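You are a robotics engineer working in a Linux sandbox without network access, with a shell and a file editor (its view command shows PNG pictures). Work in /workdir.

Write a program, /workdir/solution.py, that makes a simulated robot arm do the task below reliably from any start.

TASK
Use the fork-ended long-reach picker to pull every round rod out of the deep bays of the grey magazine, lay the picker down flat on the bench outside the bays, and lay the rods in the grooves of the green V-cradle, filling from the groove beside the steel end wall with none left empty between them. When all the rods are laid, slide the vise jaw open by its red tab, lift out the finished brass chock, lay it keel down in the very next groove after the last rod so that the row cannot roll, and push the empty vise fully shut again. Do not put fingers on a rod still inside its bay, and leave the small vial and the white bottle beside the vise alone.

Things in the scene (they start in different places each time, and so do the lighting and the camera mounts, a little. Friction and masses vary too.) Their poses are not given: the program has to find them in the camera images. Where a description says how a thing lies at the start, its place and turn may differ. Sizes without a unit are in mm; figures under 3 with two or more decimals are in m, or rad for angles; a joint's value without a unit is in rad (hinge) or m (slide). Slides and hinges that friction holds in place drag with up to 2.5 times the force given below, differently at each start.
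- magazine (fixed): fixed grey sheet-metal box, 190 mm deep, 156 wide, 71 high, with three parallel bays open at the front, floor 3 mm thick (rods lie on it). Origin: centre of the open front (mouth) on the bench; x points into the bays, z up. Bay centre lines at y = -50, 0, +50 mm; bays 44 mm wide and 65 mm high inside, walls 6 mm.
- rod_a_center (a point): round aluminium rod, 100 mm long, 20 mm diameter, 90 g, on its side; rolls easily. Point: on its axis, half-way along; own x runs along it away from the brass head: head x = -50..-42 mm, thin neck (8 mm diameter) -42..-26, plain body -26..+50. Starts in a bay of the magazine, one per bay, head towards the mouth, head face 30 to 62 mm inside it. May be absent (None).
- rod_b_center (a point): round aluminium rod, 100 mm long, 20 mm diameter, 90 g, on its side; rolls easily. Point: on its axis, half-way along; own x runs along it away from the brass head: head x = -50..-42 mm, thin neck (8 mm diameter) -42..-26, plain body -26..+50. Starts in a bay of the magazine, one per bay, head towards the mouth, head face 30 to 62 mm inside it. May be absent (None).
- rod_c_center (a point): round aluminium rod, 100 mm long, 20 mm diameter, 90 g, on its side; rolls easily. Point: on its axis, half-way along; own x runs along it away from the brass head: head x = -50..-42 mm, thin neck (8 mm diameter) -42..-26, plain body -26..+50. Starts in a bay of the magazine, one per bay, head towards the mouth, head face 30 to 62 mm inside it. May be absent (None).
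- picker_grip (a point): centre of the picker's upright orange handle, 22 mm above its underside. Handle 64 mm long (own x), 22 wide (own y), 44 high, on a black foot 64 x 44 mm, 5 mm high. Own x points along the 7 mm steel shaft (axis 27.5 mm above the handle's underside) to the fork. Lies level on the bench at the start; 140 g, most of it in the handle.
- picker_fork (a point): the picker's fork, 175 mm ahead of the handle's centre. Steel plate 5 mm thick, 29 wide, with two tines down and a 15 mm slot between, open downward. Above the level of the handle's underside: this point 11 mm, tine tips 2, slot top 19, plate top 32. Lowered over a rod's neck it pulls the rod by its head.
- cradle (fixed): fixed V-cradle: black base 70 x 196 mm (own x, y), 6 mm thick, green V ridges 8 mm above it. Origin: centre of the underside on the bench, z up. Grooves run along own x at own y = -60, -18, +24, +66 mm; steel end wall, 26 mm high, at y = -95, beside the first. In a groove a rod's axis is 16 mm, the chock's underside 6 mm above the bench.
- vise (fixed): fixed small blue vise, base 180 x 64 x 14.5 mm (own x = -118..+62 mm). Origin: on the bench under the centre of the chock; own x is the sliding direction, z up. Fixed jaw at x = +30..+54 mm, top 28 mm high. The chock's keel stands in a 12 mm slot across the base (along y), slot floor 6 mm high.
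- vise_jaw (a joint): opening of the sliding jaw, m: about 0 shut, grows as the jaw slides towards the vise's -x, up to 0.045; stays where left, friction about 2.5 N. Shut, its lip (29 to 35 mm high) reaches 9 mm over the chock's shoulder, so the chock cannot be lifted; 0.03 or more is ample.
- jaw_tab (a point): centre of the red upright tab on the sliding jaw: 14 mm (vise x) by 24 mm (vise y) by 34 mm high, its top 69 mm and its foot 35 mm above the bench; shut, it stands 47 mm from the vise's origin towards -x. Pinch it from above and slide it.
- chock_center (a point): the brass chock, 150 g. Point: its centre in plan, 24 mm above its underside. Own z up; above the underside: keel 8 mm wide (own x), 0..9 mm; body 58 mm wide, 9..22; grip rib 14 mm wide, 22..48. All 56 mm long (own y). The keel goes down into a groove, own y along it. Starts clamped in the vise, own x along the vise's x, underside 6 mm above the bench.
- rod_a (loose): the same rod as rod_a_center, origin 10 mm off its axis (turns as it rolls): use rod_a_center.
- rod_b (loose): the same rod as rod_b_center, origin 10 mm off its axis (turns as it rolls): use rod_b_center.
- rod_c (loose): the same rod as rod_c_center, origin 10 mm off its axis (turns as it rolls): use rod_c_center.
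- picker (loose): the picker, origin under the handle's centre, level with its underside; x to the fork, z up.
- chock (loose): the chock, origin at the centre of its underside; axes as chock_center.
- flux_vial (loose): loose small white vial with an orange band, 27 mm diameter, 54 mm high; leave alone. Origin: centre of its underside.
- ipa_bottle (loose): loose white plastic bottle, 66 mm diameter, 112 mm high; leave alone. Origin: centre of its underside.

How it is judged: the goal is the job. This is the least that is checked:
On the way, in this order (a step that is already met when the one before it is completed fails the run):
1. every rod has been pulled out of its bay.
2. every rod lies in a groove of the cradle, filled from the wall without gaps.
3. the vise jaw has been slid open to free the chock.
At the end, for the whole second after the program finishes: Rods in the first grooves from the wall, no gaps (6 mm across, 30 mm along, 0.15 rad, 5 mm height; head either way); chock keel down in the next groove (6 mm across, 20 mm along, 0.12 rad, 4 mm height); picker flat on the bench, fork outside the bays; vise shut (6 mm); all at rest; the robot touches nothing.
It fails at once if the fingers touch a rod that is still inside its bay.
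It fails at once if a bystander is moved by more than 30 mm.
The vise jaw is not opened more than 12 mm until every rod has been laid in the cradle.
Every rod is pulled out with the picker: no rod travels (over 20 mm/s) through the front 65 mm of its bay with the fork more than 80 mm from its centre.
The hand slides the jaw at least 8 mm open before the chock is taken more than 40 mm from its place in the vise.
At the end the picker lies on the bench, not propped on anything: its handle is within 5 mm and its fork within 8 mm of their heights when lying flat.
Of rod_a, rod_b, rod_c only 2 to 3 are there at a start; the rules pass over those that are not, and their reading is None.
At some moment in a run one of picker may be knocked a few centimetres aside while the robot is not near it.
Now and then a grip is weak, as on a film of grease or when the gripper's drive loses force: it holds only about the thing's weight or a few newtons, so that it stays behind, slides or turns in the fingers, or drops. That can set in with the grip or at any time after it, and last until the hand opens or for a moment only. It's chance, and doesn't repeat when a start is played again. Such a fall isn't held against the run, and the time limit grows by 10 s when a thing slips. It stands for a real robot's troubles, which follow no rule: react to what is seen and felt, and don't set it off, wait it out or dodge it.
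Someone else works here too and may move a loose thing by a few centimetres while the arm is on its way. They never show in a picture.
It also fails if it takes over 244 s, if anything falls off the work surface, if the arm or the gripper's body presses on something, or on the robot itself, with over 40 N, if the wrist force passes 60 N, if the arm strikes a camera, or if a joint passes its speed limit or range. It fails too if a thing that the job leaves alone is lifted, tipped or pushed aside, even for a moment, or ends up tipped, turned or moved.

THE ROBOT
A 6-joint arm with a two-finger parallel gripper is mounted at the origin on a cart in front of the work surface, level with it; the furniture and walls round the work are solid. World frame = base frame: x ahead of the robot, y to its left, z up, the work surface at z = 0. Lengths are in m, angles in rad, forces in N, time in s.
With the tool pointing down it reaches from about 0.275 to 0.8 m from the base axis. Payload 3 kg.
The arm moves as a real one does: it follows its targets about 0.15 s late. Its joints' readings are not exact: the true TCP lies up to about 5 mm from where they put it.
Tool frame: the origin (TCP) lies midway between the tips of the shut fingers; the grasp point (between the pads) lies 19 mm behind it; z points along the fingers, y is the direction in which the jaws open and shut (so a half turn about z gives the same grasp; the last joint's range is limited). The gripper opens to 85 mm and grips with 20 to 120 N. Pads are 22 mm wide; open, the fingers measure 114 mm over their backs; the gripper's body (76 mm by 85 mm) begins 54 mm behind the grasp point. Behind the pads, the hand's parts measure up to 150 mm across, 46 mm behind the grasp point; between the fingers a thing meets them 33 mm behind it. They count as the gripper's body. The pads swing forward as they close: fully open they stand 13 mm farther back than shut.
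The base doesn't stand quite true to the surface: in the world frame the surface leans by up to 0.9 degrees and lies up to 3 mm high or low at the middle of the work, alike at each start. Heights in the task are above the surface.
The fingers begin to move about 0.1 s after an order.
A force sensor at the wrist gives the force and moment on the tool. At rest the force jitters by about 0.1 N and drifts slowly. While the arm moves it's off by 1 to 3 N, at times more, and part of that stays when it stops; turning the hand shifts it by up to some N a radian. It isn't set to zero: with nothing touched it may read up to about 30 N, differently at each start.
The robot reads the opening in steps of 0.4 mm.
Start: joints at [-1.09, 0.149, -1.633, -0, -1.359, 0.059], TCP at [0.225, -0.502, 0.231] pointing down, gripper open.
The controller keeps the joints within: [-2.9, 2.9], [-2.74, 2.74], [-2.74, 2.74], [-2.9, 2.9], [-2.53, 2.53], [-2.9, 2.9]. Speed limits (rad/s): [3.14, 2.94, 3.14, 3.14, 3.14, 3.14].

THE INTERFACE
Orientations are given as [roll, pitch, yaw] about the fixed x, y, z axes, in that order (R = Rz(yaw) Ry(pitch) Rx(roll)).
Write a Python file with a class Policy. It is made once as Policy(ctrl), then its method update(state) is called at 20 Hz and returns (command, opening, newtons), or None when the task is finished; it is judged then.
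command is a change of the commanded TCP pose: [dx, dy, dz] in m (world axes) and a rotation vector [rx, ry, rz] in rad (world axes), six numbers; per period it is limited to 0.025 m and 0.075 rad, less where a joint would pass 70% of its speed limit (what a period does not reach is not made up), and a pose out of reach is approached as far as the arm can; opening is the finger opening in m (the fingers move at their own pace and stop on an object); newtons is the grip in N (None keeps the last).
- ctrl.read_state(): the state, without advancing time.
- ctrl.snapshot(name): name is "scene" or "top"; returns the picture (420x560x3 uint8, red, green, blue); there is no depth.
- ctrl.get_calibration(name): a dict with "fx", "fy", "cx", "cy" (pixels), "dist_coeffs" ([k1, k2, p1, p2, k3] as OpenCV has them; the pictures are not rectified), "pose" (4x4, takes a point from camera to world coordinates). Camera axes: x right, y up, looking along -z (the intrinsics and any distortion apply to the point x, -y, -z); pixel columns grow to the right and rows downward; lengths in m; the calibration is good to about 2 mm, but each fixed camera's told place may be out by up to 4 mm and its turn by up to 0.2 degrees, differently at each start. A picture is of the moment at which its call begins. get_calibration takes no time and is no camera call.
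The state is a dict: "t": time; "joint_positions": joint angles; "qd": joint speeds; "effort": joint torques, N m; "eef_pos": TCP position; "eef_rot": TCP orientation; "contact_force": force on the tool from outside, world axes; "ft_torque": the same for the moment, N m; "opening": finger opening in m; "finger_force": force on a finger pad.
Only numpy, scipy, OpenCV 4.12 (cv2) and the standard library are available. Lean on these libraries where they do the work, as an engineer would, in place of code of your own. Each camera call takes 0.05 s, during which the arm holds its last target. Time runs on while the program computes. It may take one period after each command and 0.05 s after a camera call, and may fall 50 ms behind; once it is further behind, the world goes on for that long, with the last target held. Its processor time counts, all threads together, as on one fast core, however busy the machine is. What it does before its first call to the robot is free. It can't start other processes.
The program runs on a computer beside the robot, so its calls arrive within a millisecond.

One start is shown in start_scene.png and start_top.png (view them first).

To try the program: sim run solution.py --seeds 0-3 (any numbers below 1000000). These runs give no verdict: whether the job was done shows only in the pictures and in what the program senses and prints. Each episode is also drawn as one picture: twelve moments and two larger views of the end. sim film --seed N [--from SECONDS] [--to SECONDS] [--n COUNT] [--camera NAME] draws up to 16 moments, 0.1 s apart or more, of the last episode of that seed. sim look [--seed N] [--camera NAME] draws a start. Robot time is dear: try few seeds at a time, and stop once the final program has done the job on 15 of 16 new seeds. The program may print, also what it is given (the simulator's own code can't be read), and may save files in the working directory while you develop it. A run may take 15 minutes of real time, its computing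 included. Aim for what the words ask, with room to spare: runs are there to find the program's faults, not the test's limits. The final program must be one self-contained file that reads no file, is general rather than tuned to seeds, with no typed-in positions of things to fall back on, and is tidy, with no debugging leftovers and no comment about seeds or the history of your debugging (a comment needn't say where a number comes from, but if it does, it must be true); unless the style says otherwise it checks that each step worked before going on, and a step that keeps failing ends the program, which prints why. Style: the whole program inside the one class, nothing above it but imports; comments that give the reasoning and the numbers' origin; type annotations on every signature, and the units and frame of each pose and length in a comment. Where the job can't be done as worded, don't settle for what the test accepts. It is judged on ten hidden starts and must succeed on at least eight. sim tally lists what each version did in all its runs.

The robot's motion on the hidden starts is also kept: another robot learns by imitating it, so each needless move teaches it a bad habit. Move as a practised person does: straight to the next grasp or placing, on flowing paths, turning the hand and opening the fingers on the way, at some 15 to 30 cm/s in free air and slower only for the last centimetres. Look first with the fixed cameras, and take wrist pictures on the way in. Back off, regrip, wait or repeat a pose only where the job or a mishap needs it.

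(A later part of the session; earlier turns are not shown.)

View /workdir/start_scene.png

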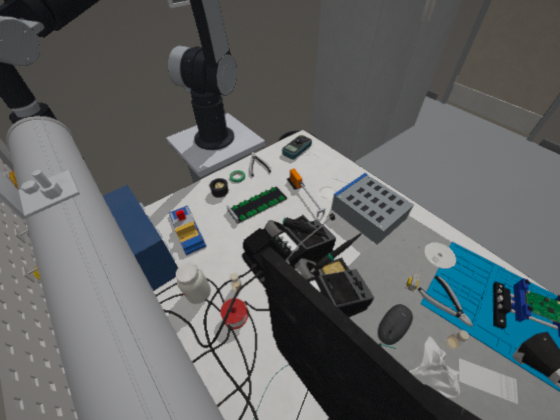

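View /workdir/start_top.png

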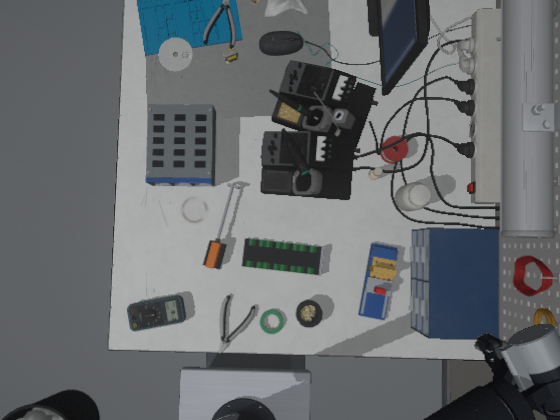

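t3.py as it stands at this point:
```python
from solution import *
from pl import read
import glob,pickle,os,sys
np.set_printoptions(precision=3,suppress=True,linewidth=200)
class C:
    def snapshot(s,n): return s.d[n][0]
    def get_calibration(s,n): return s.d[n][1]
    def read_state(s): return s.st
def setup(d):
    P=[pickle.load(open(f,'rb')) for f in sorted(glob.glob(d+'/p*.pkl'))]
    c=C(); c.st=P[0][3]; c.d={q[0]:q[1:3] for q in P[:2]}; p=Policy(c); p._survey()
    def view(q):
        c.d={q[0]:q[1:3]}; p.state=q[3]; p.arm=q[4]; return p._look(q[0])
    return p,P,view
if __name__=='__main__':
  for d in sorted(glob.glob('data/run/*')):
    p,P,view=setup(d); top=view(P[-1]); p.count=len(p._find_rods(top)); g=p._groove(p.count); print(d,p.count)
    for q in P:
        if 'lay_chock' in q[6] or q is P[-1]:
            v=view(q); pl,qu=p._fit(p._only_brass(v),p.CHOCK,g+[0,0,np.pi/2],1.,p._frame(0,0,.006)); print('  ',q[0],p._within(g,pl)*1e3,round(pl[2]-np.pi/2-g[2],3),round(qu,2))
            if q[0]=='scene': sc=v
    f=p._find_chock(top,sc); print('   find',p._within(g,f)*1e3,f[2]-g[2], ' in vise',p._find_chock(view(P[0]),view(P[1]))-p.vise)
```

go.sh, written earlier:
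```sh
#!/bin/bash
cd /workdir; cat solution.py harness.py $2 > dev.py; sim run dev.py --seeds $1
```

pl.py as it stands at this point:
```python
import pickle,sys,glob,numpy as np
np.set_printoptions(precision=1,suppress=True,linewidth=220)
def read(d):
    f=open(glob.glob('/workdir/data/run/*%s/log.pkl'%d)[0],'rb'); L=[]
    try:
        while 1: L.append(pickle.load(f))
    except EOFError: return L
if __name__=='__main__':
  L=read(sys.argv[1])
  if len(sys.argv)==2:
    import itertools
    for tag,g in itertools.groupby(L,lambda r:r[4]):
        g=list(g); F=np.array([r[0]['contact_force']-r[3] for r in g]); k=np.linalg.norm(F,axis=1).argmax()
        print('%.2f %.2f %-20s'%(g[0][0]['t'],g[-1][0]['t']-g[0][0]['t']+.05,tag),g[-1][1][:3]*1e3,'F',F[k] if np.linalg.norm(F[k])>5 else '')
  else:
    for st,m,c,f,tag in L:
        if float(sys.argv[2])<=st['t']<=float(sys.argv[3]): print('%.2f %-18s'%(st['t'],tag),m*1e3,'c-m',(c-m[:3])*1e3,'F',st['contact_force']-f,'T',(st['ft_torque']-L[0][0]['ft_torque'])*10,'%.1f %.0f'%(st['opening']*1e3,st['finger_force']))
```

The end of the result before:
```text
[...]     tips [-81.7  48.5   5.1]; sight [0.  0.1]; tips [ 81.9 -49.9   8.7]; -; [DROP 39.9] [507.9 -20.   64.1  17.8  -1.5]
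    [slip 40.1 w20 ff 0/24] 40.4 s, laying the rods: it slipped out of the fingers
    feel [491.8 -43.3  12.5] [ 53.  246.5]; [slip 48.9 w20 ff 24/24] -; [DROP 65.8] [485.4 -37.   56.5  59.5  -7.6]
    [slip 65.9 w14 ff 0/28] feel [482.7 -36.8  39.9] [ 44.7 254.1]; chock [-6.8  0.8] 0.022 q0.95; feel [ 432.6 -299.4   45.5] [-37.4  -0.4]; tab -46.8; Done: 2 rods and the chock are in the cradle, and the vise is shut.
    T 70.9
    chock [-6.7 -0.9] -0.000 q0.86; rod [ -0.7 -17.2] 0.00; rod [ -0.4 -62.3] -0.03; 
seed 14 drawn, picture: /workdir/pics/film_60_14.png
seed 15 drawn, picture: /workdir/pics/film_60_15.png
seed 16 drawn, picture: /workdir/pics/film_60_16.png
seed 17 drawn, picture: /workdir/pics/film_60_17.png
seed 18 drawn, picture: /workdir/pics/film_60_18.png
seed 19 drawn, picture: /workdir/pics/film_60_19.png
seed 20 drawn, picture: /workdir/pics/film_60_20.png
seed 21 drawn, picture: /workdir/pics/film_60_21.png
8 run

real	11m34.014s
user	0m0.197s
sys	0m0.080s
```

```bash
cd /workdir; python3 pl.py 542480644 12.0 13.3 | cut -c1-175; echo; python3 pl.py 569886321 | sed -n '12,200p' | awk '$1>10' | grep -v "_let_go\|_stand" | head -90; python3 pl.py 754787771 | tail -8; python3 pl.py 700783685 | sed -n '8,26p'
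cat > t7.py <<'E'
from t3 import *
ims=[]
for a in sys.argv[1:]:
    d,k=a.split(':'); p,P,view=setup(glob.glob('data/run/*'+d)[0]); T=[q for q in P[2:] if q[0]=='top' and 'sight' not in q[6]]
    for j in k.split(','):
        q=T[int(j)]; v=view(q); print(d,j,round(q[3]['t'],1),q[6],[ (r*1e3).round().tolist() for r in p._find_rods(v)])
        im=np.clip(p._plan(v,.012,(.3,.7,-.2,.35),.0009)[:440,:610][::-1,::-1,::-1]*220,0,255).astype(np.uint8).copy(); cv2.putText(im,'%s t%.1f'%(d,q[3]['t']),(0,20),0,.7,(0,0,255),2); ims.append(im)
while len(ims)%3: ims.append(ims[0]*0)
cv2.imwrite('a.png',np.vstack([np.hstack(ims[i:i+3]) for i in range(0,len(ims),3)]))
E
python3 t7.py 569886321:0,1 790155269:-4,-1 700783685:-1 754787771:-1
```

View /workdir/a.png

View /workdir/pics/film_60_18.png

```text
12.01 _draw_rod:707      [580.3 100.6  29.7 -85.8  52.5] c-m [-2.8  0.8 17. ] F [ 0.8 -0.5 -0.6] T [0.7 0.8 1.8] 21.1 59
12.06 _draw_rod:707      [580.1 100.5  33.9 -85.6  51.4] c-m [-1.3  0.7 13. ] F [ 1.2 -0.4  0. ] T [ 0.6 -0.   1.8] 21.1 59
12.11 _draw_rod:707      [579.8 100.5  39.  -85.5  50.2] c-m [2.4 0.4 8. ] F [ 1.5 -0.7  0.3] T [0.7 0.  1.8] 21.5 31
12.16 _draw_rod:707      [579.7 100.5  43.3 -85.3  49. ] c-m [7.1 0.  3.6] F [1.1 0.  0.7] T [0.5 0.1 1.9] 21.9 14
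12.21 _draw_rod:707      [579.3 100.5  45.6 -85.3  49.1] c-m [12.2 -0.3  1.3] F [ 1.  -0.3  0.7] T [ 0.8 -0.2  1.9] 21.9 12
12.26 _draw_rod:707      [579.  100.4  46.2 -85.3  51. ] c-m [16.6 -0.6  0.7] F [-0.3  0.2 -1.3] T [0.2 1.  1.9] 21.1 64
12.31 _fork_down:669     [581.5 100.8  48.1 -85.4  49.8] c-m [16.6 -1.3 -2.7] F [ 0.2  0.5 -0.4] T [0.8 0.8 1.8] 21.1 64
12.36 _fork_down:669     [584.8 101.   49.7 -86.8  51.3] c-m [13.6 -1.5 -5.8] F [-28.4   2.    7. ] T [ 4.  56.4 -2.5] 21.1 65
12.41 _fork_down:669     [585.1 100.3  49.4 -87.9  62.1] c-m [13.3 -0.7 -7. ] F [-29.2   0.    8.3] T [-0.6 53.4 -5.1] 21.1 65
12.46 _fork_down:669     [585.3  99.7  47.7 -88.3  70.5] c-m [13.  -0.2 -6.8] F [-43.9   1.8  15.3] T [ 2.9 77.6 -6.2] 21.1 66
12.51 _fork_down:669     [585.   99.4  45.5 -87.3  76.4] c-m [13.3  0.1 -6.2] F [-49.3   3.   19.3] T [ 4.9 80.4 -5.1] 21.1 67
12.56 _fork_down:669     [585.   99.3  43.5 -87.4  78.8] c-m [13.4  0.2 -5.7] F [-43.7   2.3  16.4] T [ 2.5 72.1 -6.7] 21.1 67
12.61 _fork_down:669     [584.7  99.2  42.  -87.5  80.8] c-m [13.7  0.3 -5.8] F [-40.8   0.8  15.3] T [ 1.1 66.5 -6.6] 21.1 67
12.66 _fork_down:669     [584.4  99.2  40.9 -87.3  82.4] c-m [14.   0.4 -6.2] F [-40.2   1.3  14.7] T [ 2.7 66.  -5.7] 21.1 67
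12.71 _fork_down:669     [584.2  99.1  39.7 -87.1  83.3] c-m [14.1  0.4 -6.6] F [-41.1   0.4  14.1] T [ 2.1 69.2 -6.1] 21.1 68
12.76 _fork_down:669     [584.2  99.1  38.6 -87.1  84. ] c-m [14.2  0.4 -6.9] F [-36.9   0.4  12.4] T [ 1.9 65.8 -5.5] 21.1 68
12.81 _fork_down:669     [584.2  99.2  37.3 -87.3  84.3] c-m [14.2  0.4 -7.2] F [-46.5   1.   15.5] T [ 1.4 78.6 -9.1] 21.1 71
12.86 _fork_down:669     [584.3  99.1  36.  -87.3  84.7] c-m [14.1  0.4 -7.5] F [-40.4   0.4  12.9] T [ 1.4 72.2 -8.4] 21.1 73
12.91 _fork_down:669     [584.1  99.2  34.7 -87.3  85.5] c-m [14.2  0.4 -7.7] F [-49.7   1.9  16.8] T [ 3.7 83.9 -8.7] 21.1 73
12.96 _fork_down:669     [584.1  99.3  33.4 -87.2  85.9] c-m [14.3  0.3 -7.9] F [-52.7   3.9  15.1] T [ 7.2 90.2 -7.5] 21.1 73
13.01 _fork_down:669     [584.1  99.1  32.1 -87.3  86.4] c-m [14.2  0.4 -8.2] F [-49.    1.8  14.1] T [ 6.1 85.4 -6.4] 21.1 72
13.06 _fork_down:669     [584.1  99.   30.8 -87.7  87. ] c-m [14.3  0.5 -6.8] F [-54.3  -0.8  15. ] T [  0.7  90.2 -10.9] 21.1 73
13.11 _fork_down:669     [584.2  99.1  29.4 -87.8  87.1] c-m [14.2  0.4 -5.5] F [-54.6   1.   14.8] T [  2.7  95.3 -11.6] 21.1 73
13.16 _fork_down:669     [584.3  99.3  28.2 -87.6  87.3] c-m [14.1  0.3 -4.2] F [-56.6   4.2  13.8] T [ 8.2 93.6 -8.2] 21.1 73

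10.27 0.15 _draw_rod:718        [436.  264.1  23.5] F 
13.12 1.60 _take_picker:642     [473.9 233.5  93.8] F 
14.72 0.85 _take_picker:648     [513.1 288.6  25.2] F 
15.57 0.50 _take_picker:649     [512.4 288.8  10.9] F 
16.07 0.80 _back_out:662        [439.1 305.5  11.2] F [ 8.3 -4.1 32.5]
16.87 0.75 _probe_bay:685       [414.9 242.9  24.2] F [-5.8  7.1 -1. ]
17.62 0.20 _back_out:662        [415.3 232.7  25.3] F [-16.1  16.2   0.8]
17.82 0.15 _park_picker:729     [412.8 239.   30. ] F 
17.97 3.40 _set_down:578        [410.1 222.2  11.1] F 
21.37 0.20 _park_picker:731     [410.1 222.2  10.6] F [-3.7 -0.6 27.4]
21.57 0.55 _recover_picker:744  [406.5 220.5  47.3] F 
22.12 0.10 _take_picker:642     [407.1 221.1  64.4] F 
22.22 0.85 _take_picker:648     [409.8 222.3  24.3] F 
23.07 0.50 _take_picker:649     [410.1 222.2  10.7] F [-2.3 -1.2  6.4]
23.57 0.25 _back_out:662        [410.1 222.1  10.7] F [-0.6  0.  17.3]
23.82 0.45 _probe_bay:685       [416.3 221.9  39.1] F 
24.27 0.30 _probe_bay:691       [425.5 218.4  25.2] F 
24.57 0.70 _probe_bay:692       [488.5 212.4  26.2] F 
25.27 0.70 _probe_bay:694       [521.4 206.8  26.3] F 
25.97 0.30 _empty_bays:785      [522.7 206.2  27.2] F [-5.3  0.3  1.1]
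26.27 0.30 _draw_rod:707        [521.1 205.2  46.2] F 
26.57 0.95 _fork_down:669       [541.4 204.4  25.7] F 
27.52 0.95 _draw_rod:717        [454.8 210.7  22.3] F 
28.47 0.70 _draw_rod:718        [345.9 230.8  38.3] F 
29.17 0.15 _draw_rod:719        [333.5 232.9  41.5] F 
29.32 0.30 _draw_rod:720        [330.2 233.5  44.3] F 
29.62 0.90 _probe_bay:685       [408.3 173.2  41. ] F 
30.52 0.30 _probe_bay:691       [419.4 169.8  25.5] F 
30.82 0.70 _probe_bay:692       [482.3 162.   26.3] F 
31.52 0.70 _probe_bay:694       [514.5 157.2  26.3] F 
32.22 0.30 _empty_bays:785      [515.7 156.6  27.3] F [-5.1  0.1  1.1]
32.52 0.30 _draw_rod:707        [514.1 156.   46.2] F 
32.82 0.95 _fork_down:669       [534.6 154.6  25.6] F 
33.77 0.95 _draw_rod:717        [447.2 161.8  22.3] F 
34.72 0.45 _draw_rod:718        [370.5 175.6  30.6] F 
35.17 0.20 _back_out:662        [364.  179.3  36.9] F [26.9 -6.2  3.1]
35.37 0.15 _park_picker:728     [364.8 179.9  37.7] F [ 8.9 -2.3 -0.9]
35.52 0.35 _park_picker:729     [371.5 171.7  68.4] F 
35.87 0.35 _set_down:573        [370.9 123.4  64.5] F 
36.22 3.45 _set_down:578        [369.8 116.3  13.9] F 
39.67 0.20 _park_picker:731     [369.9 116.4  13.3] F [ 0.7 -2.5 24.5]
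39.87 0.50 _recover_picker:744  [365.3 114.8  40.8] F 
40.37 0.10 _take_picker:642     [366.2 115.3  58.1] F 
40.47 0.85 _take_picker:648     [370.6 116.7  26.1] F 
41.32 0.50 _take_picker:649     [369.6 116.2  11. ] F [-4.8 -1.5  6. ]
41.82 0.25 _back_out:662        [369.7 116.   10.9] F [-0.3  0.1 18.2]
42.07 0.15 _park_picker:728     [366.4 114.8  16.2] F 
42.22 0.50 _park_picker:729     [396.6 104.   53.3] F 
42.72 0.80 _set_down:576        [445.4  72.1  15.6] F 
43.52 0.20 _park_picker:731     [444.4  71.7  12.8] F 
43.72 0.55 _recover_picker:744  [438.5  69.9  43.6] F 
44.27 0.10 _take_picker:642     [439.6  70.2  60.9] F 
44.37 0.25 _take_picker:647     [442.6  70.9  82.6] F 
44.62 0.65 _take_picker:648     [452.1  70.5  26.1] F 
45.27 0.55 _take_picker:649     [451.   70.2  10.7] F [ 0.   0.2 18.7]
45.82 0.60 _back_out:662        [407.2  73.6  11.6] F [ 4.3  1.2 25.1]
46.42 0.30 _empty_bays:776      [388.9  79.3  19.2] F 
46.72 0.65 _empty_bays:777      [377.4 140.8  50.1] F 
47.37 0.15 _draw_rod:707        [371.9 166.2  52.3] F 
47.52 0.65 _fork_down:669       [370.8 178.8  35.7] F [ 0.8 -0.6 22.6]
48.17 0.20 _draw_rod:718        [371.1 178.7  31.2] F [ 8.2 -1.1 -1.7]
51.07 0.05                      [369.4 177.4  11.9] F 
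61.58 0.65 _carry_chock:954     [ 440.7 -292.    49.2] F 
62.23 0.40 _carry_chock:955     [ 439.7 -290.6   34. ] F [11.7  0.5  3.2]
62.63 0.35 _carry_chock:960     [ 439.4 -290.1   35.4] F [10.7 -1.  -5.2]
62.98 1.60 _carry_chock:961     [468.5 -67.1  75.7] F [15.2 -0.1 -5.8]
64.58 0.05 _set_down:576        [469.5 -59.2  75.7] F 
64.63 2.75 _set_down:578        [471.9 -26.3  54.3] F 
67.38 0.20 _let_go:602          [472.2 -25.2  53.7] F [-3.1 23.9 29.6]
67.58 0.05 _let_go:603          [472.2 -22.4  53.6] F [-3.5 41.  47.4]
5.93 0.30 _probe_bay:691       [431.2 165.   26.8] F 
6.23 0.70 _probe_bay:692       [494.9 162.6  26.1] F 
6.93 0.45 _probe_bay:694       [522.8 160.9  26. ] F 
7.38 0.30 _empty_bays:785      [524.7 160.5  27.4] F [-7.7  0.9 18.4]
7.68 0.30 _draw_rod:707        [521.6 159.1  45.7] F 
7.98 0.95 _fork_down:669       [543.4 160.   26.3] F [-3.1  2.  31.2]
8.93 0.90 _draw_rod:717        [470.6 159.   26.3] F [ 0.9  5.4 49.8]
9.83 0.55 _draw_rod:718        [371.9 165.9  32.5] F [ 7.5  0.2 34. ]
10.38 0.20 _back_out:662        [364.3 170.2  39.1] F [22.5 -0.   1.8]
10.58 0.15 _park_picker:728     [364.9 169.8  39.3] F [ 4.1  0.8 -5.3]
10.73 0.30 _park_picker:729     [366.5 166.2  64. ] F [ 4.  -0.  -4.9]
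11.03 0.40 _set_down:573        [384.4 124.6  61.8] F 
11.43 1.60 _set_down:578        [385.4 122.1  32.2] F 
13.03 0.20 _park_picker:731     [385.8 122.1  31.6] F [-0.4  0.7 16.1]
13.23 0.45 _recover_picker:744  [381.  120.3  49.9] F 
13.68 0.10 _take_picker:642     [382.6 121.1  65.3] F 
13.78 0.85 _take_picker:648     [389.6 122.4  25.7] F 
14.63 0.50 _take_picker:649     [388.5 121.8  10.9] F [-4.7 -2.3  6.7]
15.13 0.25 _back_out:662        [388.6 121.9  10.8] F [-0.7  0.6 19. ]
569886321 0 13.1 _look/_recover_picker/_empty_bays []
569886321 1 43.7 _look/_take_stock/_empty_bays [[615.0, 246.0, 112.0], [538.0, 213.0, -60.0], [574.0, 155.0, -14.0]]
790155269 -4 83.7 _look/_recount/_lay_chock [[427.0, -141.0, 25.0], [425.0, -99.0, 14.0], [423.0, -59.0, -29.0]]
790155269 -1 102.4 _look/_recount/_lay_chock [[427.0, -141.0, 25.0], [425.0, -99.0, 14.0], [423.0, -61.0, -59.0]]
700783685 -1 27.2 _look/_take_stock/_empty_bays [[541.0, 72.0, 213.0], [570.0, 165.0, 147.0]]
754787771 -1 51.3 _look/_lay_rod/_lay_rods [[576.0, 212.0, -163.0], [471.0, -151.0, -2.0]]
```

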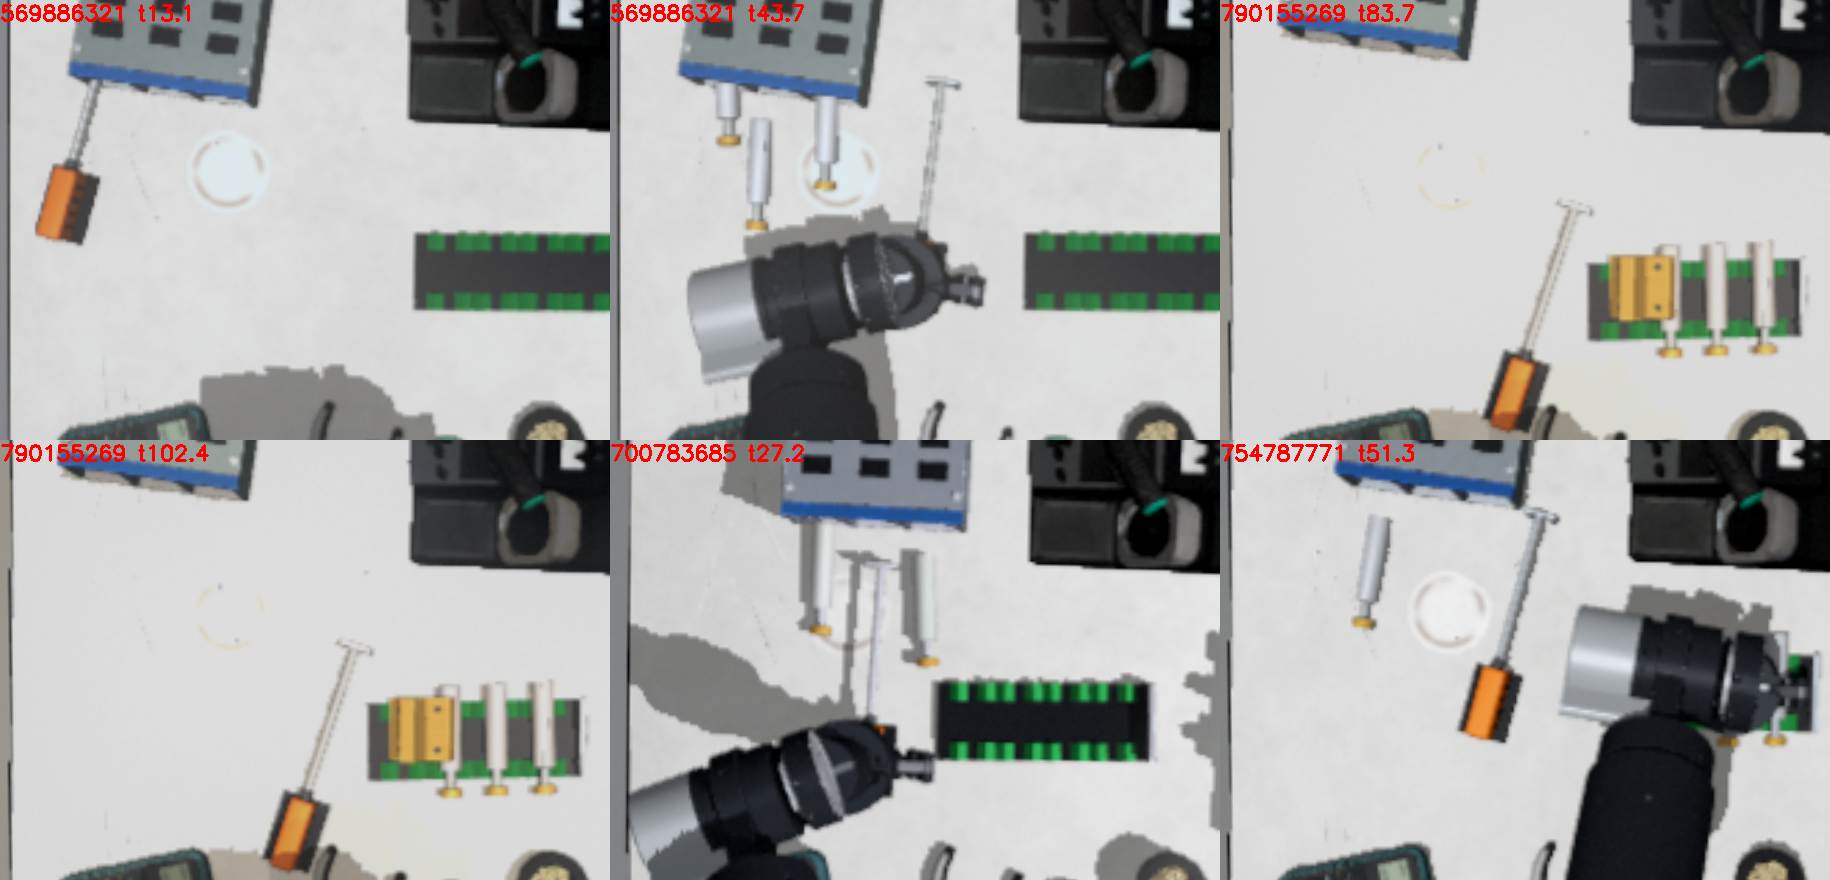

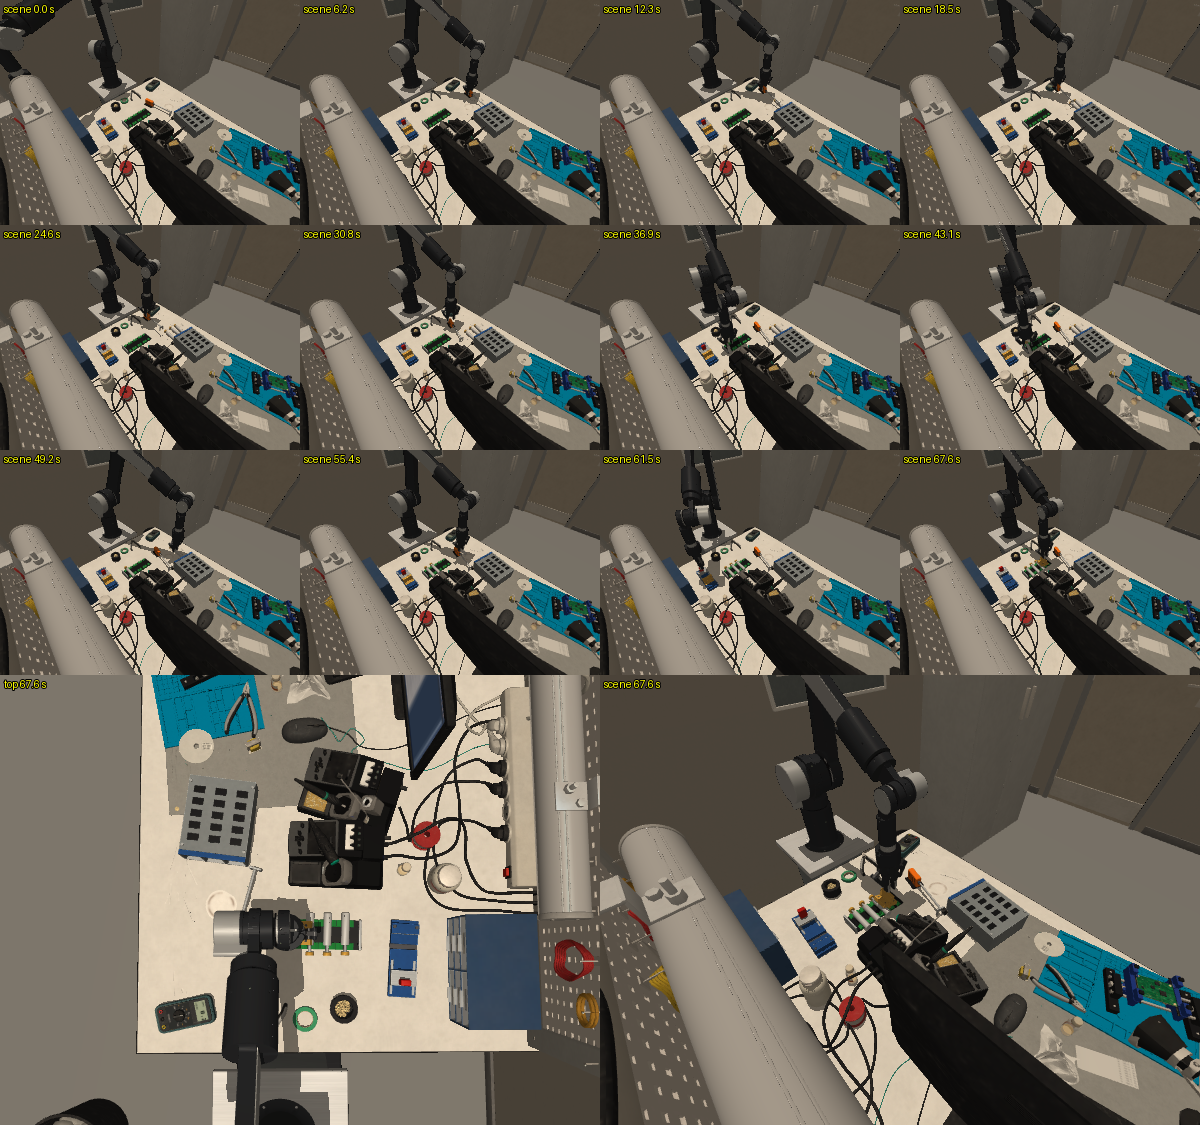

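```bash
cd /workdir && cat -n solution.py | sed -n 1,520p
```

```bash
cd /workdir && cat -n solution.py | sed -n 520,1100p
```

```bash
cd /workdir && cat harness.py inject.py go.sh pl.py; ls; sim tally
```

```text
     1	import itertools
     2	from collections import deque
     3	from collections.abc import Callable, Generator, Sequence
     4	from typing import Any
     5	
     6	import cv2
     7	import numpy as np
     8	from scipy.optimize import least_squares
     9	from scipy.spatial.transform import Rotation
    10	
    11	
    12	class Policy:
    13	    """Pulls the rods out with the picker, lays them in the cradle and chocks the row.
    14	
    15	    No camera sees into the bays, so the rods are found by touch: the fork pushes a rod
    16	    against the back wall, which shows that it is there and where its neck is, hops over the
    17	    head and draws it out. Everything else is found by fitting box models to the pictures.
    18	
    19	    Frames and units, unless a comment says otherwise: lengths in m, angles in rad, forces in
    20	    N, all in the BENCH frame, which is the world frame as the top camera sees it, tipped so
    21	    that the bench is z = 0. A "place" is [x, y, yaw] of a thing on the bench. A "pose" is
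    22	    [x, y, z, yaw, pitch] of the TCP: at pitch 0 the fingers point down, a positive pitch
    23	    dips the tool's x axis, and the jaws close at right angles to the yaw.
    24	
    25	    The job is a generator that yields once per period. A step that goes wrong raises
    26	    RuntimeError; its stage then looks again and retries, and gives up after TRIES failures.
    27	    """
    28	
    29	    Steps = Generator[None, None, Any]
    30	    View = dict[str, Any]  # calibration, white-balanced "image", 4x4 "to_camera" from the bench
    31	    Model = Sequence[Sequence[float]]
    32	
    33	    PERIOD = 0.05  # s
    34	    TRIES = 5
    35	    CRUISE = 0.2  # m/s, mean speed of a leg in free air; its peak is 1.5 times that
    36	    UP = np.array([0.0, 0.0, 1.0])
    37	    WORK = (0.24, 0.74, -0.38, 0.38)  # x and y limits of the searched part of the bench
    38	    CELL = 0.002  # cell of a plan view, a little finer than the top camera's 2.5 mm pixel
    39	
    40	    # Models: boxes (x0, x1, y0, y1, z0, z1, colour number) in mm in the thing's own frame,
    41	    # later ones hiding earlier ones. The sizes are the task's; those of the roof's dark
    42	    # patches, the ridges and the sliding jaw were measured in the top camera's pictures.
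    43	    MAGAZINE = [(x - 8, x + 8, y - 13.5, y + 13.5, 71, 71, 0)
    44	                for x in range(45, 158, 28) for y in (-50, 0, 50)]
    45	    CRADLE = ([(-35, 35, -98, 98, 0, 6, 0)]
    46	              + [(x - 8, x + 8, y + side - 8.25, y + side + 8.25, 6, 11, 1)
    47	                 for x in (-27, 27) for y in (66, 24, -18, -60) for side in (12.75, -12.75)]
    48	              + [(-35, 35, -98, -92, 0, 26, 2)])
    49	    VISE = [(-118, 62, -32, 32, 0, 14.5, 0), (30, 54, -32, 32, 14.5, 28, 0),
    50	            (-29, 29, -28, 28, 15, 28, 1), (-56, -20, -30, 30, 14.5, 35, 2),
    51	            (-7, 7, -28, 28, 28, 54, 1), (-54, -40, -12, 12, 35, 69, 3)]
    52	    PICKER = [(-32, 32, -22, 22, 0, 5, 0), (-32, 32, -11, 11, 5, 44, 1)]
    53	    CHOCK = [(-29, 29, -28, 28, 9, 22, 0), (-7, 7, -28, 28, 22, 48, 0)]
    54	
    55	    # Left to right (magazine y): the base joint then turns the same way from one bay to the
    56	    # next as it does going in, so its friction does not drag the fork sideways at the mouth.
    57	    BAYS = (0.05, 0.0, -0.05)
    58	    GROOVES = (-0.060, -0.018, 0.024, 0.066)  # cradle y
    59	    TAB = -0.047  # vise x of the red tab when shut
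    60	    STROKE = 0.034  # the jaw's travel: 30 mm is ample, its stop is at 45
    61	
    62	    def __init__(self, ctrl: Any) -> None:
    63	        cv2.setNumThreads(1)
    64	        self.ctrl = ctrl
    65	        self.state = ctrl.read_state()
    66	        # The base's lean is alike at each start. Bench -> world as the cameras have it (from
    67	        # the parallax between the two), and bench -> world as the arm's readings have it (from
    68	        # touching the bench; the turn is that of the held picker in the pictures).
    69	        self.bench = self._frame(0, 0, 0.0025, 0, 0.005, -0.006)
    70	        self.arm = self._frame(0, 0, 0.0083, -0.005, 0.0145)
    71	        self.sightings = 0  # of the hand, averaged into self.arm
    72	        self.shift = {"top": np.zeros(2), "scene": np.zeros(2)}  # each camera's xy less the top's
    73	
    74	        self.goal = self._pose()  # where the legs under way will end
    75	        self.legs: list[tuple[float, float, np.ndarray]] = []  # start (s), duration (s), pose change
    76	        self.clock = 0.0  # s along the legs
    77	        self.sent = (np.array(self.state["eef_pos"]), Rotation.from_euler("xyz", self.state["eef_rot"]))
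    78	        self.idle_force = np.array(self.state["contact_force"])  # reading with nothing touched, world
    79	        self.opening, self.newtons = 0.085, 40.0
    80	        self.held: float | None = None  # width of the thing in the fingers
    81	        self.squeeze = 0.0  # pad force when it was gripped
    82	        self.source = np.zeros(2)  # xy where it was gripped
    83	        self.stayed = False  # whether the last mishap was the thing staying behind there
    84	        self.slipped = False  # whether it may have moved in the fingers since
    85	
    86	        self.magazine = self.cradle = self.vise = self.picker = np.zeros(3)  # places
    87	        self.clutter = np.zeros(0, bool)  # cells of WORK that are brass-coloured but no rod
    88	        self.taken = np.zeros(0, bool)  # cells of WORK that are not bare bench
    89	        self.tines = np.zeros(3)  # midpoint of the tine tips from the TCP, in the pose's axes
    90	        self.parked = False  # whether the picker lies where the hand has just laid it
    91	        self.stuck: list[np.ndarray] = []  # necks of rods left part way out, magazine xy
    92	        self.probed: dict[float, bool] = {}  # bay -> whether it held a rod
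    93	        self.count = 0  # rods in this job
    94	        self.loose: list[np.ndarray] = []  # places of the rods still to be laid
    95	        self.doubt = np.zeros(2)  # xy of the last rod that the scene camera missed
    96	        self.laid: dict[int, np.ndarray] = {}  # groove number -> place of the rod in it
    97	        self.job = self._job()
    98	
    99	    def update(self, state: dict[str, Any]) -> tuple[np.ndarray, float, float] | None:
   100	        """Advance the job by one period and command the pose that is due."""
   101	        # A period lost to a picture is made up, so that looking does not break the motion.
   102	        self.clock += min(state["t"] - self.state["t"], 2 * self.PERIOD)
   103	        self.state = state
   104	        # 3 N/s follows the sensor's drift but not a contact, which rises far faster.
   105	        self.idle_force += np.clip(state["contact_force"] - self.idle_force, -0.15, 0.15)
   106	        # A sound grip keeps its pad force within a few newtons; a slip shows as a jump in it.
   107	        if self.held is not None and abs(state["finger_force"] - self.squeeze) > 2 + 0.1 * self.squeeze:
   108	            self.slipped = True
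   109	        try:
   110	            next(self.job)
   111	        except StopIteration:
   112	            return None
   113	        except RuntimeError as reason:
   114	            print(f"Stopped: {reason}")
   115	            return None
   116	        self.legs = [leg for leg in self.legs if self.clock < leg[0] + leg[1]]
   117	        pose = self.goal.copy()
   118	        for start, duration, change in self.legs:
   119	            u = (self.clock - start) / duration
   120	            pose -= change * (1 - u * u * (3 - 2 * u))
   121	        tool = self.arm @ self._frame(*pose, np.pi)
   122	        step = tool[:3, 3] - self.sent[0]
   123	        turn = (Rotation.from_matrix(tool[:3, :3]) * self.sent[1].inv()).as_rotvec()
   124	        # Staying inside the controller's limits per period keeps self.sent true.
   125	        share = 1 / max(1.0, np.linalg.norm(step) / 0.024, np.linalg.norm(turn) / 0.073)
   126	        self.sent = (self.sent[0] + share * step, Rotation.from_rotvec(share * turn) * self.sent[1])
   127	        return share * np.r_[step, turn], self.opening, self.newtons
   128	
   129	    # ---------------------------------------------------------------- geometry
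   130	
   131	    @staticmethod
   132	    def _frame(x: float, y: float, z: float = 0.0, yaw: float = 0.0, pitch: float = 0.0,
   133	               roll: float = 0.0) -> np.ndarray:
   134	        """4x4 transform from a frame with this origin and these angles to its parent."""
   135	        frame = np.eye(4)
   136	        frame[:3, :3] = Rotation.from_euler("ZYX", [yaw, pitch, roll]).as_matrix()
   137	        frame[:3, 3] = x, y, z
   138	        return frame
   139	
   140	    @staticmethod
   141	    def _apply(frame: np.ndarray, points: np.ndarray) -> np.ndarray:
   142	        """Points (..., 3) of a 4x4 frame, in its parent."""
   143	        return points @ frame[:3, :3].T + frame[:3, 3]
   144	
   145	    @staticmethod
   146	    def _at(place: np.ndarray, x: float, y: float) -> np.ndarray:
   147	        """Bench xy of the point (x, y) of a place's own frame."""
   148	        c, s = np.cos(place[2]), np.sin(place[2])
   149	        return place[:2] + np.array([c * x - s * y, s * x + c * y])
   150	
   151	    @staticmethod
   152	    def _within(place: np.ndarray, point: np.ndarray) -> np.ndarray:
   153	        """xy of a bench point in a place's own frame."""
   154	        c, s = np.cos(place[2]), np.sin(place[2])
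   155	        return np.array([[c, s], [-s, c]]) @ (point[:2] - place[:2])
   156	
   157	    @staticmethod
   158	    def _nearest(angle: float, reference: float) -> float:
   159	        """The angle, give or take half turns, that is closest to the reference."""
   160	        return reference + (angle - reference + np.pi / 2) % np.pi - np.pi / 2
   161	
   162	    def _on_cradle(self, place: np.ndarray) -> bool:
   163	        """Whether a thing at this place lies on the cradle or against it."""
   164	        return bool((np.abs(self._within(self.cradle, place)) < (0.06, 0.115)).all())
   165	
   166	    def _pose(self) -> np.ndarray:
   167	        """The measured pose."""
   168	        tool = np.linalg.inv(self.arm) @ self._frame(*self.state["eef_pos"], *self.state["eef_rot"][::-1])
   169	        return np.r_[tool[:3, 3], Rotation.from_matrix(tool[:3, :3]).as_euler("ZYX")[:2]]
   170	
   171	    # ---------------------------------------------------------------- seeing
   172	
   173	    def _look(self, camera: str) -> View:
   174	        """Take a picture, scaled so that black is 0 and the bench 1 under any light and haze."""
   175	        view = dict(self.ctrl.get_calibration(camera))
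   176	        view["to_camera"] = np.linalg.inv(view["pose"]) @ self.bench @ self._frame(*self.shift[camera])
   177	        view["image"] = self.ctrl.snapshot(camera).astype(np.float32)
   178	        view["image"] -= np.float32(np.percentile(view["image"][::6, ::6], 1))
   179	        sample = self._plan(view, 0.0, (0.3, 0.6, -0.2, 0.3), 0.01).reshape(-1, 3)
   180	        view["image"] /= np.percentile(sample, 70, axis=0).astype(np.float32)
   181	        return view
   182	
   183	    def _pixels(self, view: View, points: np.ndarray) -> np.ndarray:
   184	        """Column and row of bench points (..., 3). These lenses have radial distortion only."""
   185	        x, y, z = np.float32(view["to_camera"][:3, :3] @ points.reshape(-1, 3).T + view["to_camera"][:3, 3:])
   186	        x, y = -x / z, y / z
   187	        k1, k2, _, _, k3 = map(float, view["dist_coeffs"])
   188	        r2 = x * x + y * y
   189	        bulge = 1 + r2 * (k1 + r2 * (k2 + r2 * k3))
   190	        pixels = np.stack([view["fx"] * bulge * x + view["cx"], view["fy"] * bulge * y + view["cy"]], -1)
   191	        return pixels.reshape(*points.shape[:-1], 2)
   192	
   193	    def _sample(self, view: View, points: np.ndarray) -> np.ndarray:
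   194	        """Colours at a grid (rows, columns, 3) of bench points."""
   195	        return cv2.remap(view["image"], self._pixels(view, points).astype(np.float32), None, cv2.INTER_LINEAR)
   196	
   197	    def _plan(self, view: View, z: float, area: Sequence[float] = WORK, cell: float = CELL,
   198	              frame: np.ndarray = np.eye(4)) -> np.ndarray:
   199	        """Plan view of the plane at height z in a frame: rows run along x, columns along y."""
   200	        x, y = np.meshgrid(np.arange(*area[:2], cell), np.arange(*area[2:], cell), indexing="ij")
   201	        return self._sample(view | {"to_camera": view["to_camera"] @ frame}, np.dstack([x, y, np.full_like(x, z)]))
   202	
   203	    def _blobs(self, mask: np.ndarray, area: Sequence[float] = WORK,
   204	               bridge: float = CELL) -> list[tuple[np.ndarray, float, float]]:
   205	        """Patches of a plan mask, joined over gaps below `bridge`, largest first.
   206	
   207	        Each is (place with the yaw along its length, area in m^2, length).
   208	        """
   209	        size = round(bridge / self.CELL)
   210	        count, labels = cv2.connectedComponents(cv2.dilate(np.uint8(mask), np.ones((size, size))))
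   211	        cells = np.argwhere(mask)
   212	        labels = labels[mask]
   213	        found = []
   214	        for label in range(1, count):
   215	            points = cells[labels == label] * self.CELL + area[::2]
   216	            if len(points) >= 8:
   217	                spread, axes = np.linalg.eigh(np.cov(points.T))
   218	                found.append((np.r_[points.mean(0), np.arctan2(axes[1, 1], axes[0, 1])],
   219	                              len(points) * self.CELL ** 2, np.sqrt(12 * spread[1])))
   220	        return sorted(found, key=lambda blob: -blob[1])
   221	
   222	    @staticmethod
   223	    def _tint(plan: np.ndarray, colour: str) -> np.ndarray:
   224	        """Mask of a colour. Dividing by the brightness keeps it through the arm's shadow."""
   225	        r, g, b = np.moveaxis(plan, -1, 0)
   226	        excess = {"blue": b - r, "green": g - np.maximum(r, b), "red": np.minimum(r - g, r - 2 * g + b),
   227	                  "orange": np.minimum(r - b, 2.5 * (r - g)), "brass": np.minimum(r, g) - b}[colour]
   228	        return excess > 0.13 * (r + g + b) / 1.5 + 0.04
   229	
   230	    def _fit(self, view: View, model: Model, place: np.ndarray, grey: float = 0.3,
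   231	             stance: np.ndarray = np.eye(4)) -> tuple[np.ndarray, float]:
   232	        """Refine a place by drawing the model over the picture; also the variance explained.
   233	
   234	        The colour of each face is solved for, so lighting drops out. Brightness counts only
   235	        by the factor `grey`, since shadows cling to the outlines. `stance` (4x4) raises or
   236	        tips the model above its place.
   237	        """
< truncated lines 238-301 >
...ip in strips], 1.0)
   302	
   303	        # The vise's x axis runs from the red tab to the chock.
   304	        tabs = [place for place, area, _ in self._blobs(self._tint(self._plan(top, 0.06), "red"))
   305	                if 2e-4 < area < 8e-4]
   306	        brass = self._tint(self._plan(top, 0.035), "brass")
   307	        chocks = [place for place, area, _ in self._blobs(brass, bridge=0.008) if area > 0.0018]
   308	        pairs = [(tab[:2], chock[:2] - tab[:2]) for tab in tabs for chock in chocks]
   309	        self.vise = self._locate(top, "vise", self.VISE,
   310	                                 [np.r_[tab - self.TAB * way / np.linalg.norm(way), np.arctan2(way[1], way[0])]
   311	                                  for tab, way in pairs if np.linalg.norm(way) < 0.07], 0.2)
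   312	
   313	        # The ridges look alike from both ends, and the steel wall is as pale as the bench from
   314	        # above; it is taken to be at the end nearer the vise. The ridges centre on y = +3 mm.
   315	        rows = [place for place, _, length in self._blobs(self._tint(self._plan(top, 0.01), "green"), bridge=0.044)
   316	                if abs(length - 0.17) < 0.03]
   317	        rows = [np.r_[row[:2], self._nearest(row[2], np.arctan2(*(row - self.vise)[1::-1])) - np.pi / 2]
   318	                for row in rows]
   319	        self.cradle = self._locate(top, "cradle", self.CRADLE, [np.r_[self._at(row, 0, -0.003), row[2]] for row in rows])
   320	
   321	        self.picker = self._find_picker(top, self.magazine[2])
   322	        offsets = []
   323	        for model, place, grey in ((self.MAGAZINE, self.magazine, 1.0), (self.CRADLE, self.cradle, 0.3),
   324	                                   (self.VISE, self.vise, 0.2), (self.PICKER, self.picker, 0.3)):
   325	            rough, _ = self._fit(scene, model, place, grey)
   326	            offsets.append((self._fit(scene, model, rough, grey)[0] - place)[:2])
   327	        self.shift["scene"] = np.median(offsets, axis=0)
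   328	
   329	        plan = self._plan(top, 0.012)
   330	        away = ~self._region(self.picker, -0.06, 0.21, 0.055)  # from the picker and its shadow
   331	        self.clutter = cv2.dilate(np.uint8(self._tint(plan, "brass") & away), np.ones((7, 7))) > 0
   332	        taken = cv2.morphologyEx(np.uint8((plan.min(2) < 0.78) & away), cv2.MORPH_OPEN, np.ones((3, 3))) > 0
   333	        self.taken = taken | self._region(self.cradle, -0.04, 0.04, 0.1) | self._region(self.magazine, 0, 0.19, 0.08)
   334	
   335	    def _region(self, place: np.ndarray, back: float, front: float, half_width: float) -> np.ndarray:
   336	        """Mask over WORK of a rectangle in a place's own frame."""
   337	        corners = [self._at(place, x, y * half_width) for x, y in ((back, -1), (back, 1), (front, 1), (front, -1))]
   338	        mask = np.zeros([len(np.arange(*span, self.CELL)) for span in (self.WORK[:2], self.WORK[2:])], np.uint8)
   339	        return cv2.fillConvexPoly(mask, np.int32((np.array(corners) - self.WORK[::2])[:, ::-1] / self.CELL), 1) > 0
   340	
   341	    def _choose_parking(self, near: np.ndarray, wanted: float) -> np.ndarray:
   342	        """A place for the picker close to the place `near`, with `wanted` of room all round if possible."""
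   343	        taken = self.taken.copy()
   344	        for bay in (bay for bay, had_rod in self.probed.items() if had_rod):
   345	            taken |= self._region(np.r_[self._at(self.magazine, 0, bay), self.magazine[2]], -0.125, 0, 0.02)
   346	        room = cv2.distanceTransform(np.pad(np.uint8(~taken[1:-1, 1:-1]), 1), cv2.DIST_L2, 5) * self.CELL
   347	        steps = np.arange(-0.15, 0.151, 0.015)
   348	        x, y, turn = (grid.ravel() for grid in np.meshgrid(steps, steps, np.arange(-0.6, 1.51, 0.1)))
   349	        places = np.c_[near[0] + x, near[1] + y, self.magazine[2] + turn]
   350	        # Points along the picker's axis and its half width there: foot, shaft, fork.
   351	        along = np.array([-0.025, 0.0, 0.025, 0.06, 0.09, 0.12, 0.15, 0.175])
   352	        half = np.array([0.024, 0.024, 0.024, 0.004, 0.004, 0.004, 0.004, 0.015])
   353	        cells = [np.clip((places[:, [axis]] + along * wave(places[:, [2]]) - self.WORK[2 * axis]) / self.CELL,
   354	                         0, room.shape[axis] - 1).astype(int) for axis, wave in enumerate((np.cos, np.sin))]
   355	        clear = (room[cells[0], cells[1]] - half).min(1)
   356	        effort = 0.01 * np.abs(places[:, 2] - near[2]) + 0.04 * np.hypot(x, y)  # counts for less than room
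   357	        return places[np.argmax(np.minimum(clear, wanted) - effort)]
   358	
   359	    def _find_picker(self, view: View, yaw: float) -> np.ndarray:
   360	        """Place of the picker, whose fork is known to point within a quarter turn of `yaw`."""
   361	        guesses = []
   362	        for place, area, _ in self._blobs(self._tint(self._plan(view, 0.03), "orange")):
   363	            if 0.001 < area < 0.008 and np.linalg.norm(place[:2] - self.vise[:2]) > 0.1 and place[0] < 0.68:
   364	                # An oblique view smears the outline along the line of sight and hides its axis.
   365	                oblique = view["pose"][2, 2] < 0.9
   366	                guesses.append(np.r_[place[:2], yaw if oblique else self._nearest(place[2], yaw)])
   367	        return self._locate(view, "picker", self.PICKER, guesses[:2])
   368	
   369	    def _sight_hand(self) -> None:
   370	        """Correct the arm's frame by where the top camera sees the hand, shut on the picker.
   371	
   372	        Camera and joint errors add up to more than the fork's 7.5 mm of play in a bay. The
   373	        black knuckle on the hand's right stands out against the bench: in the pictures it is
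   374	        26 mm wide, 90 mm above the TCP, and ends 62 mm from the tool's axis, 75 mm above it.
   375	        """
   376	        cell, reach = 0.0005, 0.012
   377	        area = (-0.020 - reach, 0.020 + reach, -0.069 - reach, -0.052 + reach)
   378	        pattern = np.ones((80, 34), np.float32)
   379	        pattern[14:66, 14:] = 0
   380	        pattern = cv2.GaussianBlur(pattern, (0, 0), 3)
   381	        hand, top = self._frame(*self._pose()), self._look("top")
   382	        error, quality = np.zeros(2), 1.0  # in the hand's frame
   383	        for axis, z in enumerate((0.090, 0.075)):
   384	            grey = self._plan(top, z, area, cell, hand).mean(2)
   385	            grey = cv2.morphologyEx(grey, cv2.MORPH_OPEN, np.ones((33, 5)))  # blots out the shiny link
   386	            grey = np.minimum(grey, np.percentile(grey, 15) + 0.3)  # shadow and bench then look alike
   387	            match = cv2.matchTemplate(grey, pattern, cv2.TM_CCOEFF_NORMED)
   388	            error[axis] = np.unravel_index(match.argmax(), match.shape)[axis] * cell - reach
   389	            quality = min(quality, match.max())
   390	        if quality > 0.9:  # less when the black cradle lies behind the knuckle
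   391	            self.sightings += 1
   392	            change = hand[:2, :2] @ error / self.sightings
   393	            self.arm = self.arm @ self._frame(*-change)
   394	            self.goal[:2] += change
   395	            self.tines[0] -= error[0] / self.sightings  # the handle was where the camera saw it
   396	
   397	    def _find_heads(self, top: View) -> list[np.ndarray]:
   398	        """Places of the rods' brass heads, 8 x 20 mm, in a top view; the yaw across the rod."""
   399	        heads = []
   400	        for place, area, length in self._blobs(self._tint(self._plan(top, 0.012), "brass") & ~self.clutter):
   401	            if 5e-5 < area < 5e-4 and length < 0.036:
   402	                heads.append(place)
   403	            elif 0.036 <= length < 0.06 and area < 0.016 * length:  # two rods side by side
   404	                heads += [np.r_[self._at(place, side * length / 4, 0), place[2]] for side in (-1, 1)]
   405	        return heads
   406	
   407	    def _find_rods(self, view: View) -> list[np.ndarray]:
   408	        """Places of the rods' centres in a top view, the yaw pointing away from the head.
   409	
   410	        A body is as pale as the bench, but its two edges show: averaged along the right
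   411	        direction they stay sharp, along any other they blur.
   412	        """
   413	        rods = []
   414	        along, across = np.meshgrid(np.arange(0.024, 0.090, 0.004), np.arange(-0.014, 0.0141, 0.002))
   415	        for head in self._find_heads(view):
   416	            if np.linalg.norm(head[:2] - self._pose()[:2]) < 0.06:
   417	                continue  # a corner of the held handle
   418	            turns = np.arange(-0.6, 0.61, 0.03)
   419	            yaws = head[2] + np.r_[turns - np.pi / 2, turns + np.pi / 2]
   420	            c, s = np.cos(yaws)[:, None, None], np.sin(yaws)[:, None, None]
   421	            x, y = head[0] + c * along - s * across, head[1] + s * along + c * across
   422	            points = np.stack([x, y, np.full_like(x, 0.012)], -1).reshape(-1, along.shape[1], 3)
   423	            colours = self._sample(view, points).reshape(len(yaws), *along.shape, 3)
   424	            edges = np.linalg.norm(np.median(np.diff(colours, axis=1), axis=2), axis=2)
   425	            score = np.sqrt(edges[:, :5].sum(1) * edges[:, -5:].sum(1))
   426	            if score.max() > 0.08:
   427	                head[2] = yaws[score.argmax()]
   428	                rods.append(np.r_[self._at(head, 0.046, 0), head[2]])
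   429	        return rods
   430	
   431	    def _head_stays(self, scene: View, rod: np.ndarray, z: float) -> bool:
   432	        """Whether the scene camera sees a head where this rod's should be, its axis at height z.
   433	
   434	        The head is small and may lie in the hand's shadow, so it is only asked to be yellower
   435	        than its surroundings. The rod hides its lower part; what shows centres 4 mm higher.
   436	        """
   437	        head = self._frame(*self._at(rod, -0.046, 0), 0, rod[2])
   438	        r, g, b = cv2.split(self._plan(scene, z + 0.004, (-0.024, 0.025, -0.024, 0.025), self.CELL, head))
   439	        yellow = cv2.GaussianBlur((np.minimum(r, g) - b) / (r + g + b + 0.5), (0, 0), 2.0, sigmaY=1.0)
   440	        peak = yellow[8:17, 8:17].max()  # within 8 mm, and not just the skirt of something further off
   441	        return bool(peak >= yellow[7:18, 7:18].max() and peak - np.median(yellow) > 0.035)
   442	
   443	    @staticmethod
   444	    def _only_brass(view: View) -> View:
   445	        """The view with all else black, since the chock lies on a chequered ground."""
   446	        r, g, b = cv2.split(view["image"])
   447	        return view | {"image": cv2.merge([np.maximum(np.minimum(r, g) - b, 0)] * 3)}
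   448	
   449	    def _find_chock(self, top: View, scene: View) -> np.ndarray:
   450	        """Place of a fallen chock's rib, the yaw across it.
   451	
   452	        It is square in plan, and off a groove it leans 0.35 rad on its keel and one edge, so
   453	        the stances are tried in turn against both pictures.
   454	        """
   455	        found = []
   456	        brass = self._tint(self._plan(top, 0.025), "brass")
   457	        top, scene = self._only_brass(top), self._only_brass(scene)
   458	        for place, area, _ in self._blobs(brass):
   459	            if not 0.0022 < area < 0.006 or place[0] > 0.68:
   460	                continue
   461	            cells = np.argwhere(brass & self._region(place, -0.04, 0.04, 0.04))
   462	            edge = np.radians(cv2.minAreaRect(np.float32(cells))[2])
   463	            z = 0.006 if self._on_cradle(place) or np.linalg.norm(place[:2] - self.vise[:2]) < 0.02 else 0.0
   464	            for quarter, lean in [(0, 0.0), (1, 0.0), *itertools.product(range(4), [0.35])]:
   465	                stance = self._frame(0, 0, z + 0.004 * lean, 0, lean)
   466	                guess = np.r_[place[:2], edge + quarter * np.pi / 2]
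   467	                guess[:2] = self._at(guess, -0.02 * lean, 0)
   468	                fitted, quality = self._fit(top, self.CHOCK, guess, 1.0, stance)
   469	                quality += self._fit(scene, self.CHOCK, fitted, 1.0, stance)[1]
   470	                found.append((quality, np.r_[self._at(fitted, 0.035 * lean, 0), fitted[2]]))
   471	        if not found:
   472	            raise RuntimeError("the chock is not to be seen")
   473	        return max(found, key=lambda fit: fit[0])[1]
   474	
   475	    # ---------------------------------------------------------------- moving
   476	
   477	    def _wait(self, seconds: float) -> Steps:
   478	        end = self.clock + seconds
   479	        while self.clock < end - 1e-3:
   480	            yield
   481	
   482	    def _halt(self, way: np.ndarray) -> None:
   483	        """Stop on a contact met along the unit vector `way`, and ease off it.
   484	
   485	        The command runs 0.15 s ahead of an arm that is 10 to 20 N/mm stiff, so it must be
   486	        called back to behind the measured pose at once.
   487	        """
   488	        if self.legs:
   489	            self.goal, self.legs = self._pose(), []
   490	        self.goal[:3] += way * (way @ (self._pose() - self.goal)[:3] - 0.002)
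   491	
   492	    def _move(self, pose: Sequence[float], speed: float = CRUISE, blend: float = 0.0, limit: float = 14.0,
   493	              wary: bool = False) -> Steps:
   494	        """Add a smooth leg to a pose; return `blend` seconds before its end.
   495	
   496	        Legs that overlap add up, which rounds the corners; a negative blend keeps watch while
   497	        the arm catches up. Raises if more than `limit` newtons oppose the leg or if the held
   498	        thing leaves the fingers. A thing that has slipped hangs lower by an unknown amount,
   499	        so a `wary` leg then stops going down and returns.
   500	        """
   501	        change = np.asarray(pose) - self.goal
   502	        if np.abs(change).max() < 1e-6:
   503	            return
   504	        length = np.linalg.norm(change[:3])
   505	        way = change[:3] / max(length, 1e-9)
   506	        # Peaks of 1.2 m/s^2 and 1.35 rad/s, the latter inside the controller's 1.5.
   507	        duration = max(length / speed, np.sqrt(6 * length / 1.2), np.abs(change[3:]).max() / 0.9, 0.2)
   508	        self.legs.append((self.clock, duration, change))
   509	        self.goal = np.array(pose, float)
   510	        end = self.clock + max(duration - blend, 0.4 * duration)
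   511	        while self.clock < end:
   512	            if wary and self.slipped:
   513	                self.goal[2] = self._pose()[2]
   514	                for _, _, leg in self.legs:
   515	                    leg[2] = 0
   516	                return
   517	            yield
   518	            if (self.idle_force - self.state["contact_force"]) @ way > limit:
   519	                self._halt(way)
   520	                raise RuntimeError("the way is blocked")
```

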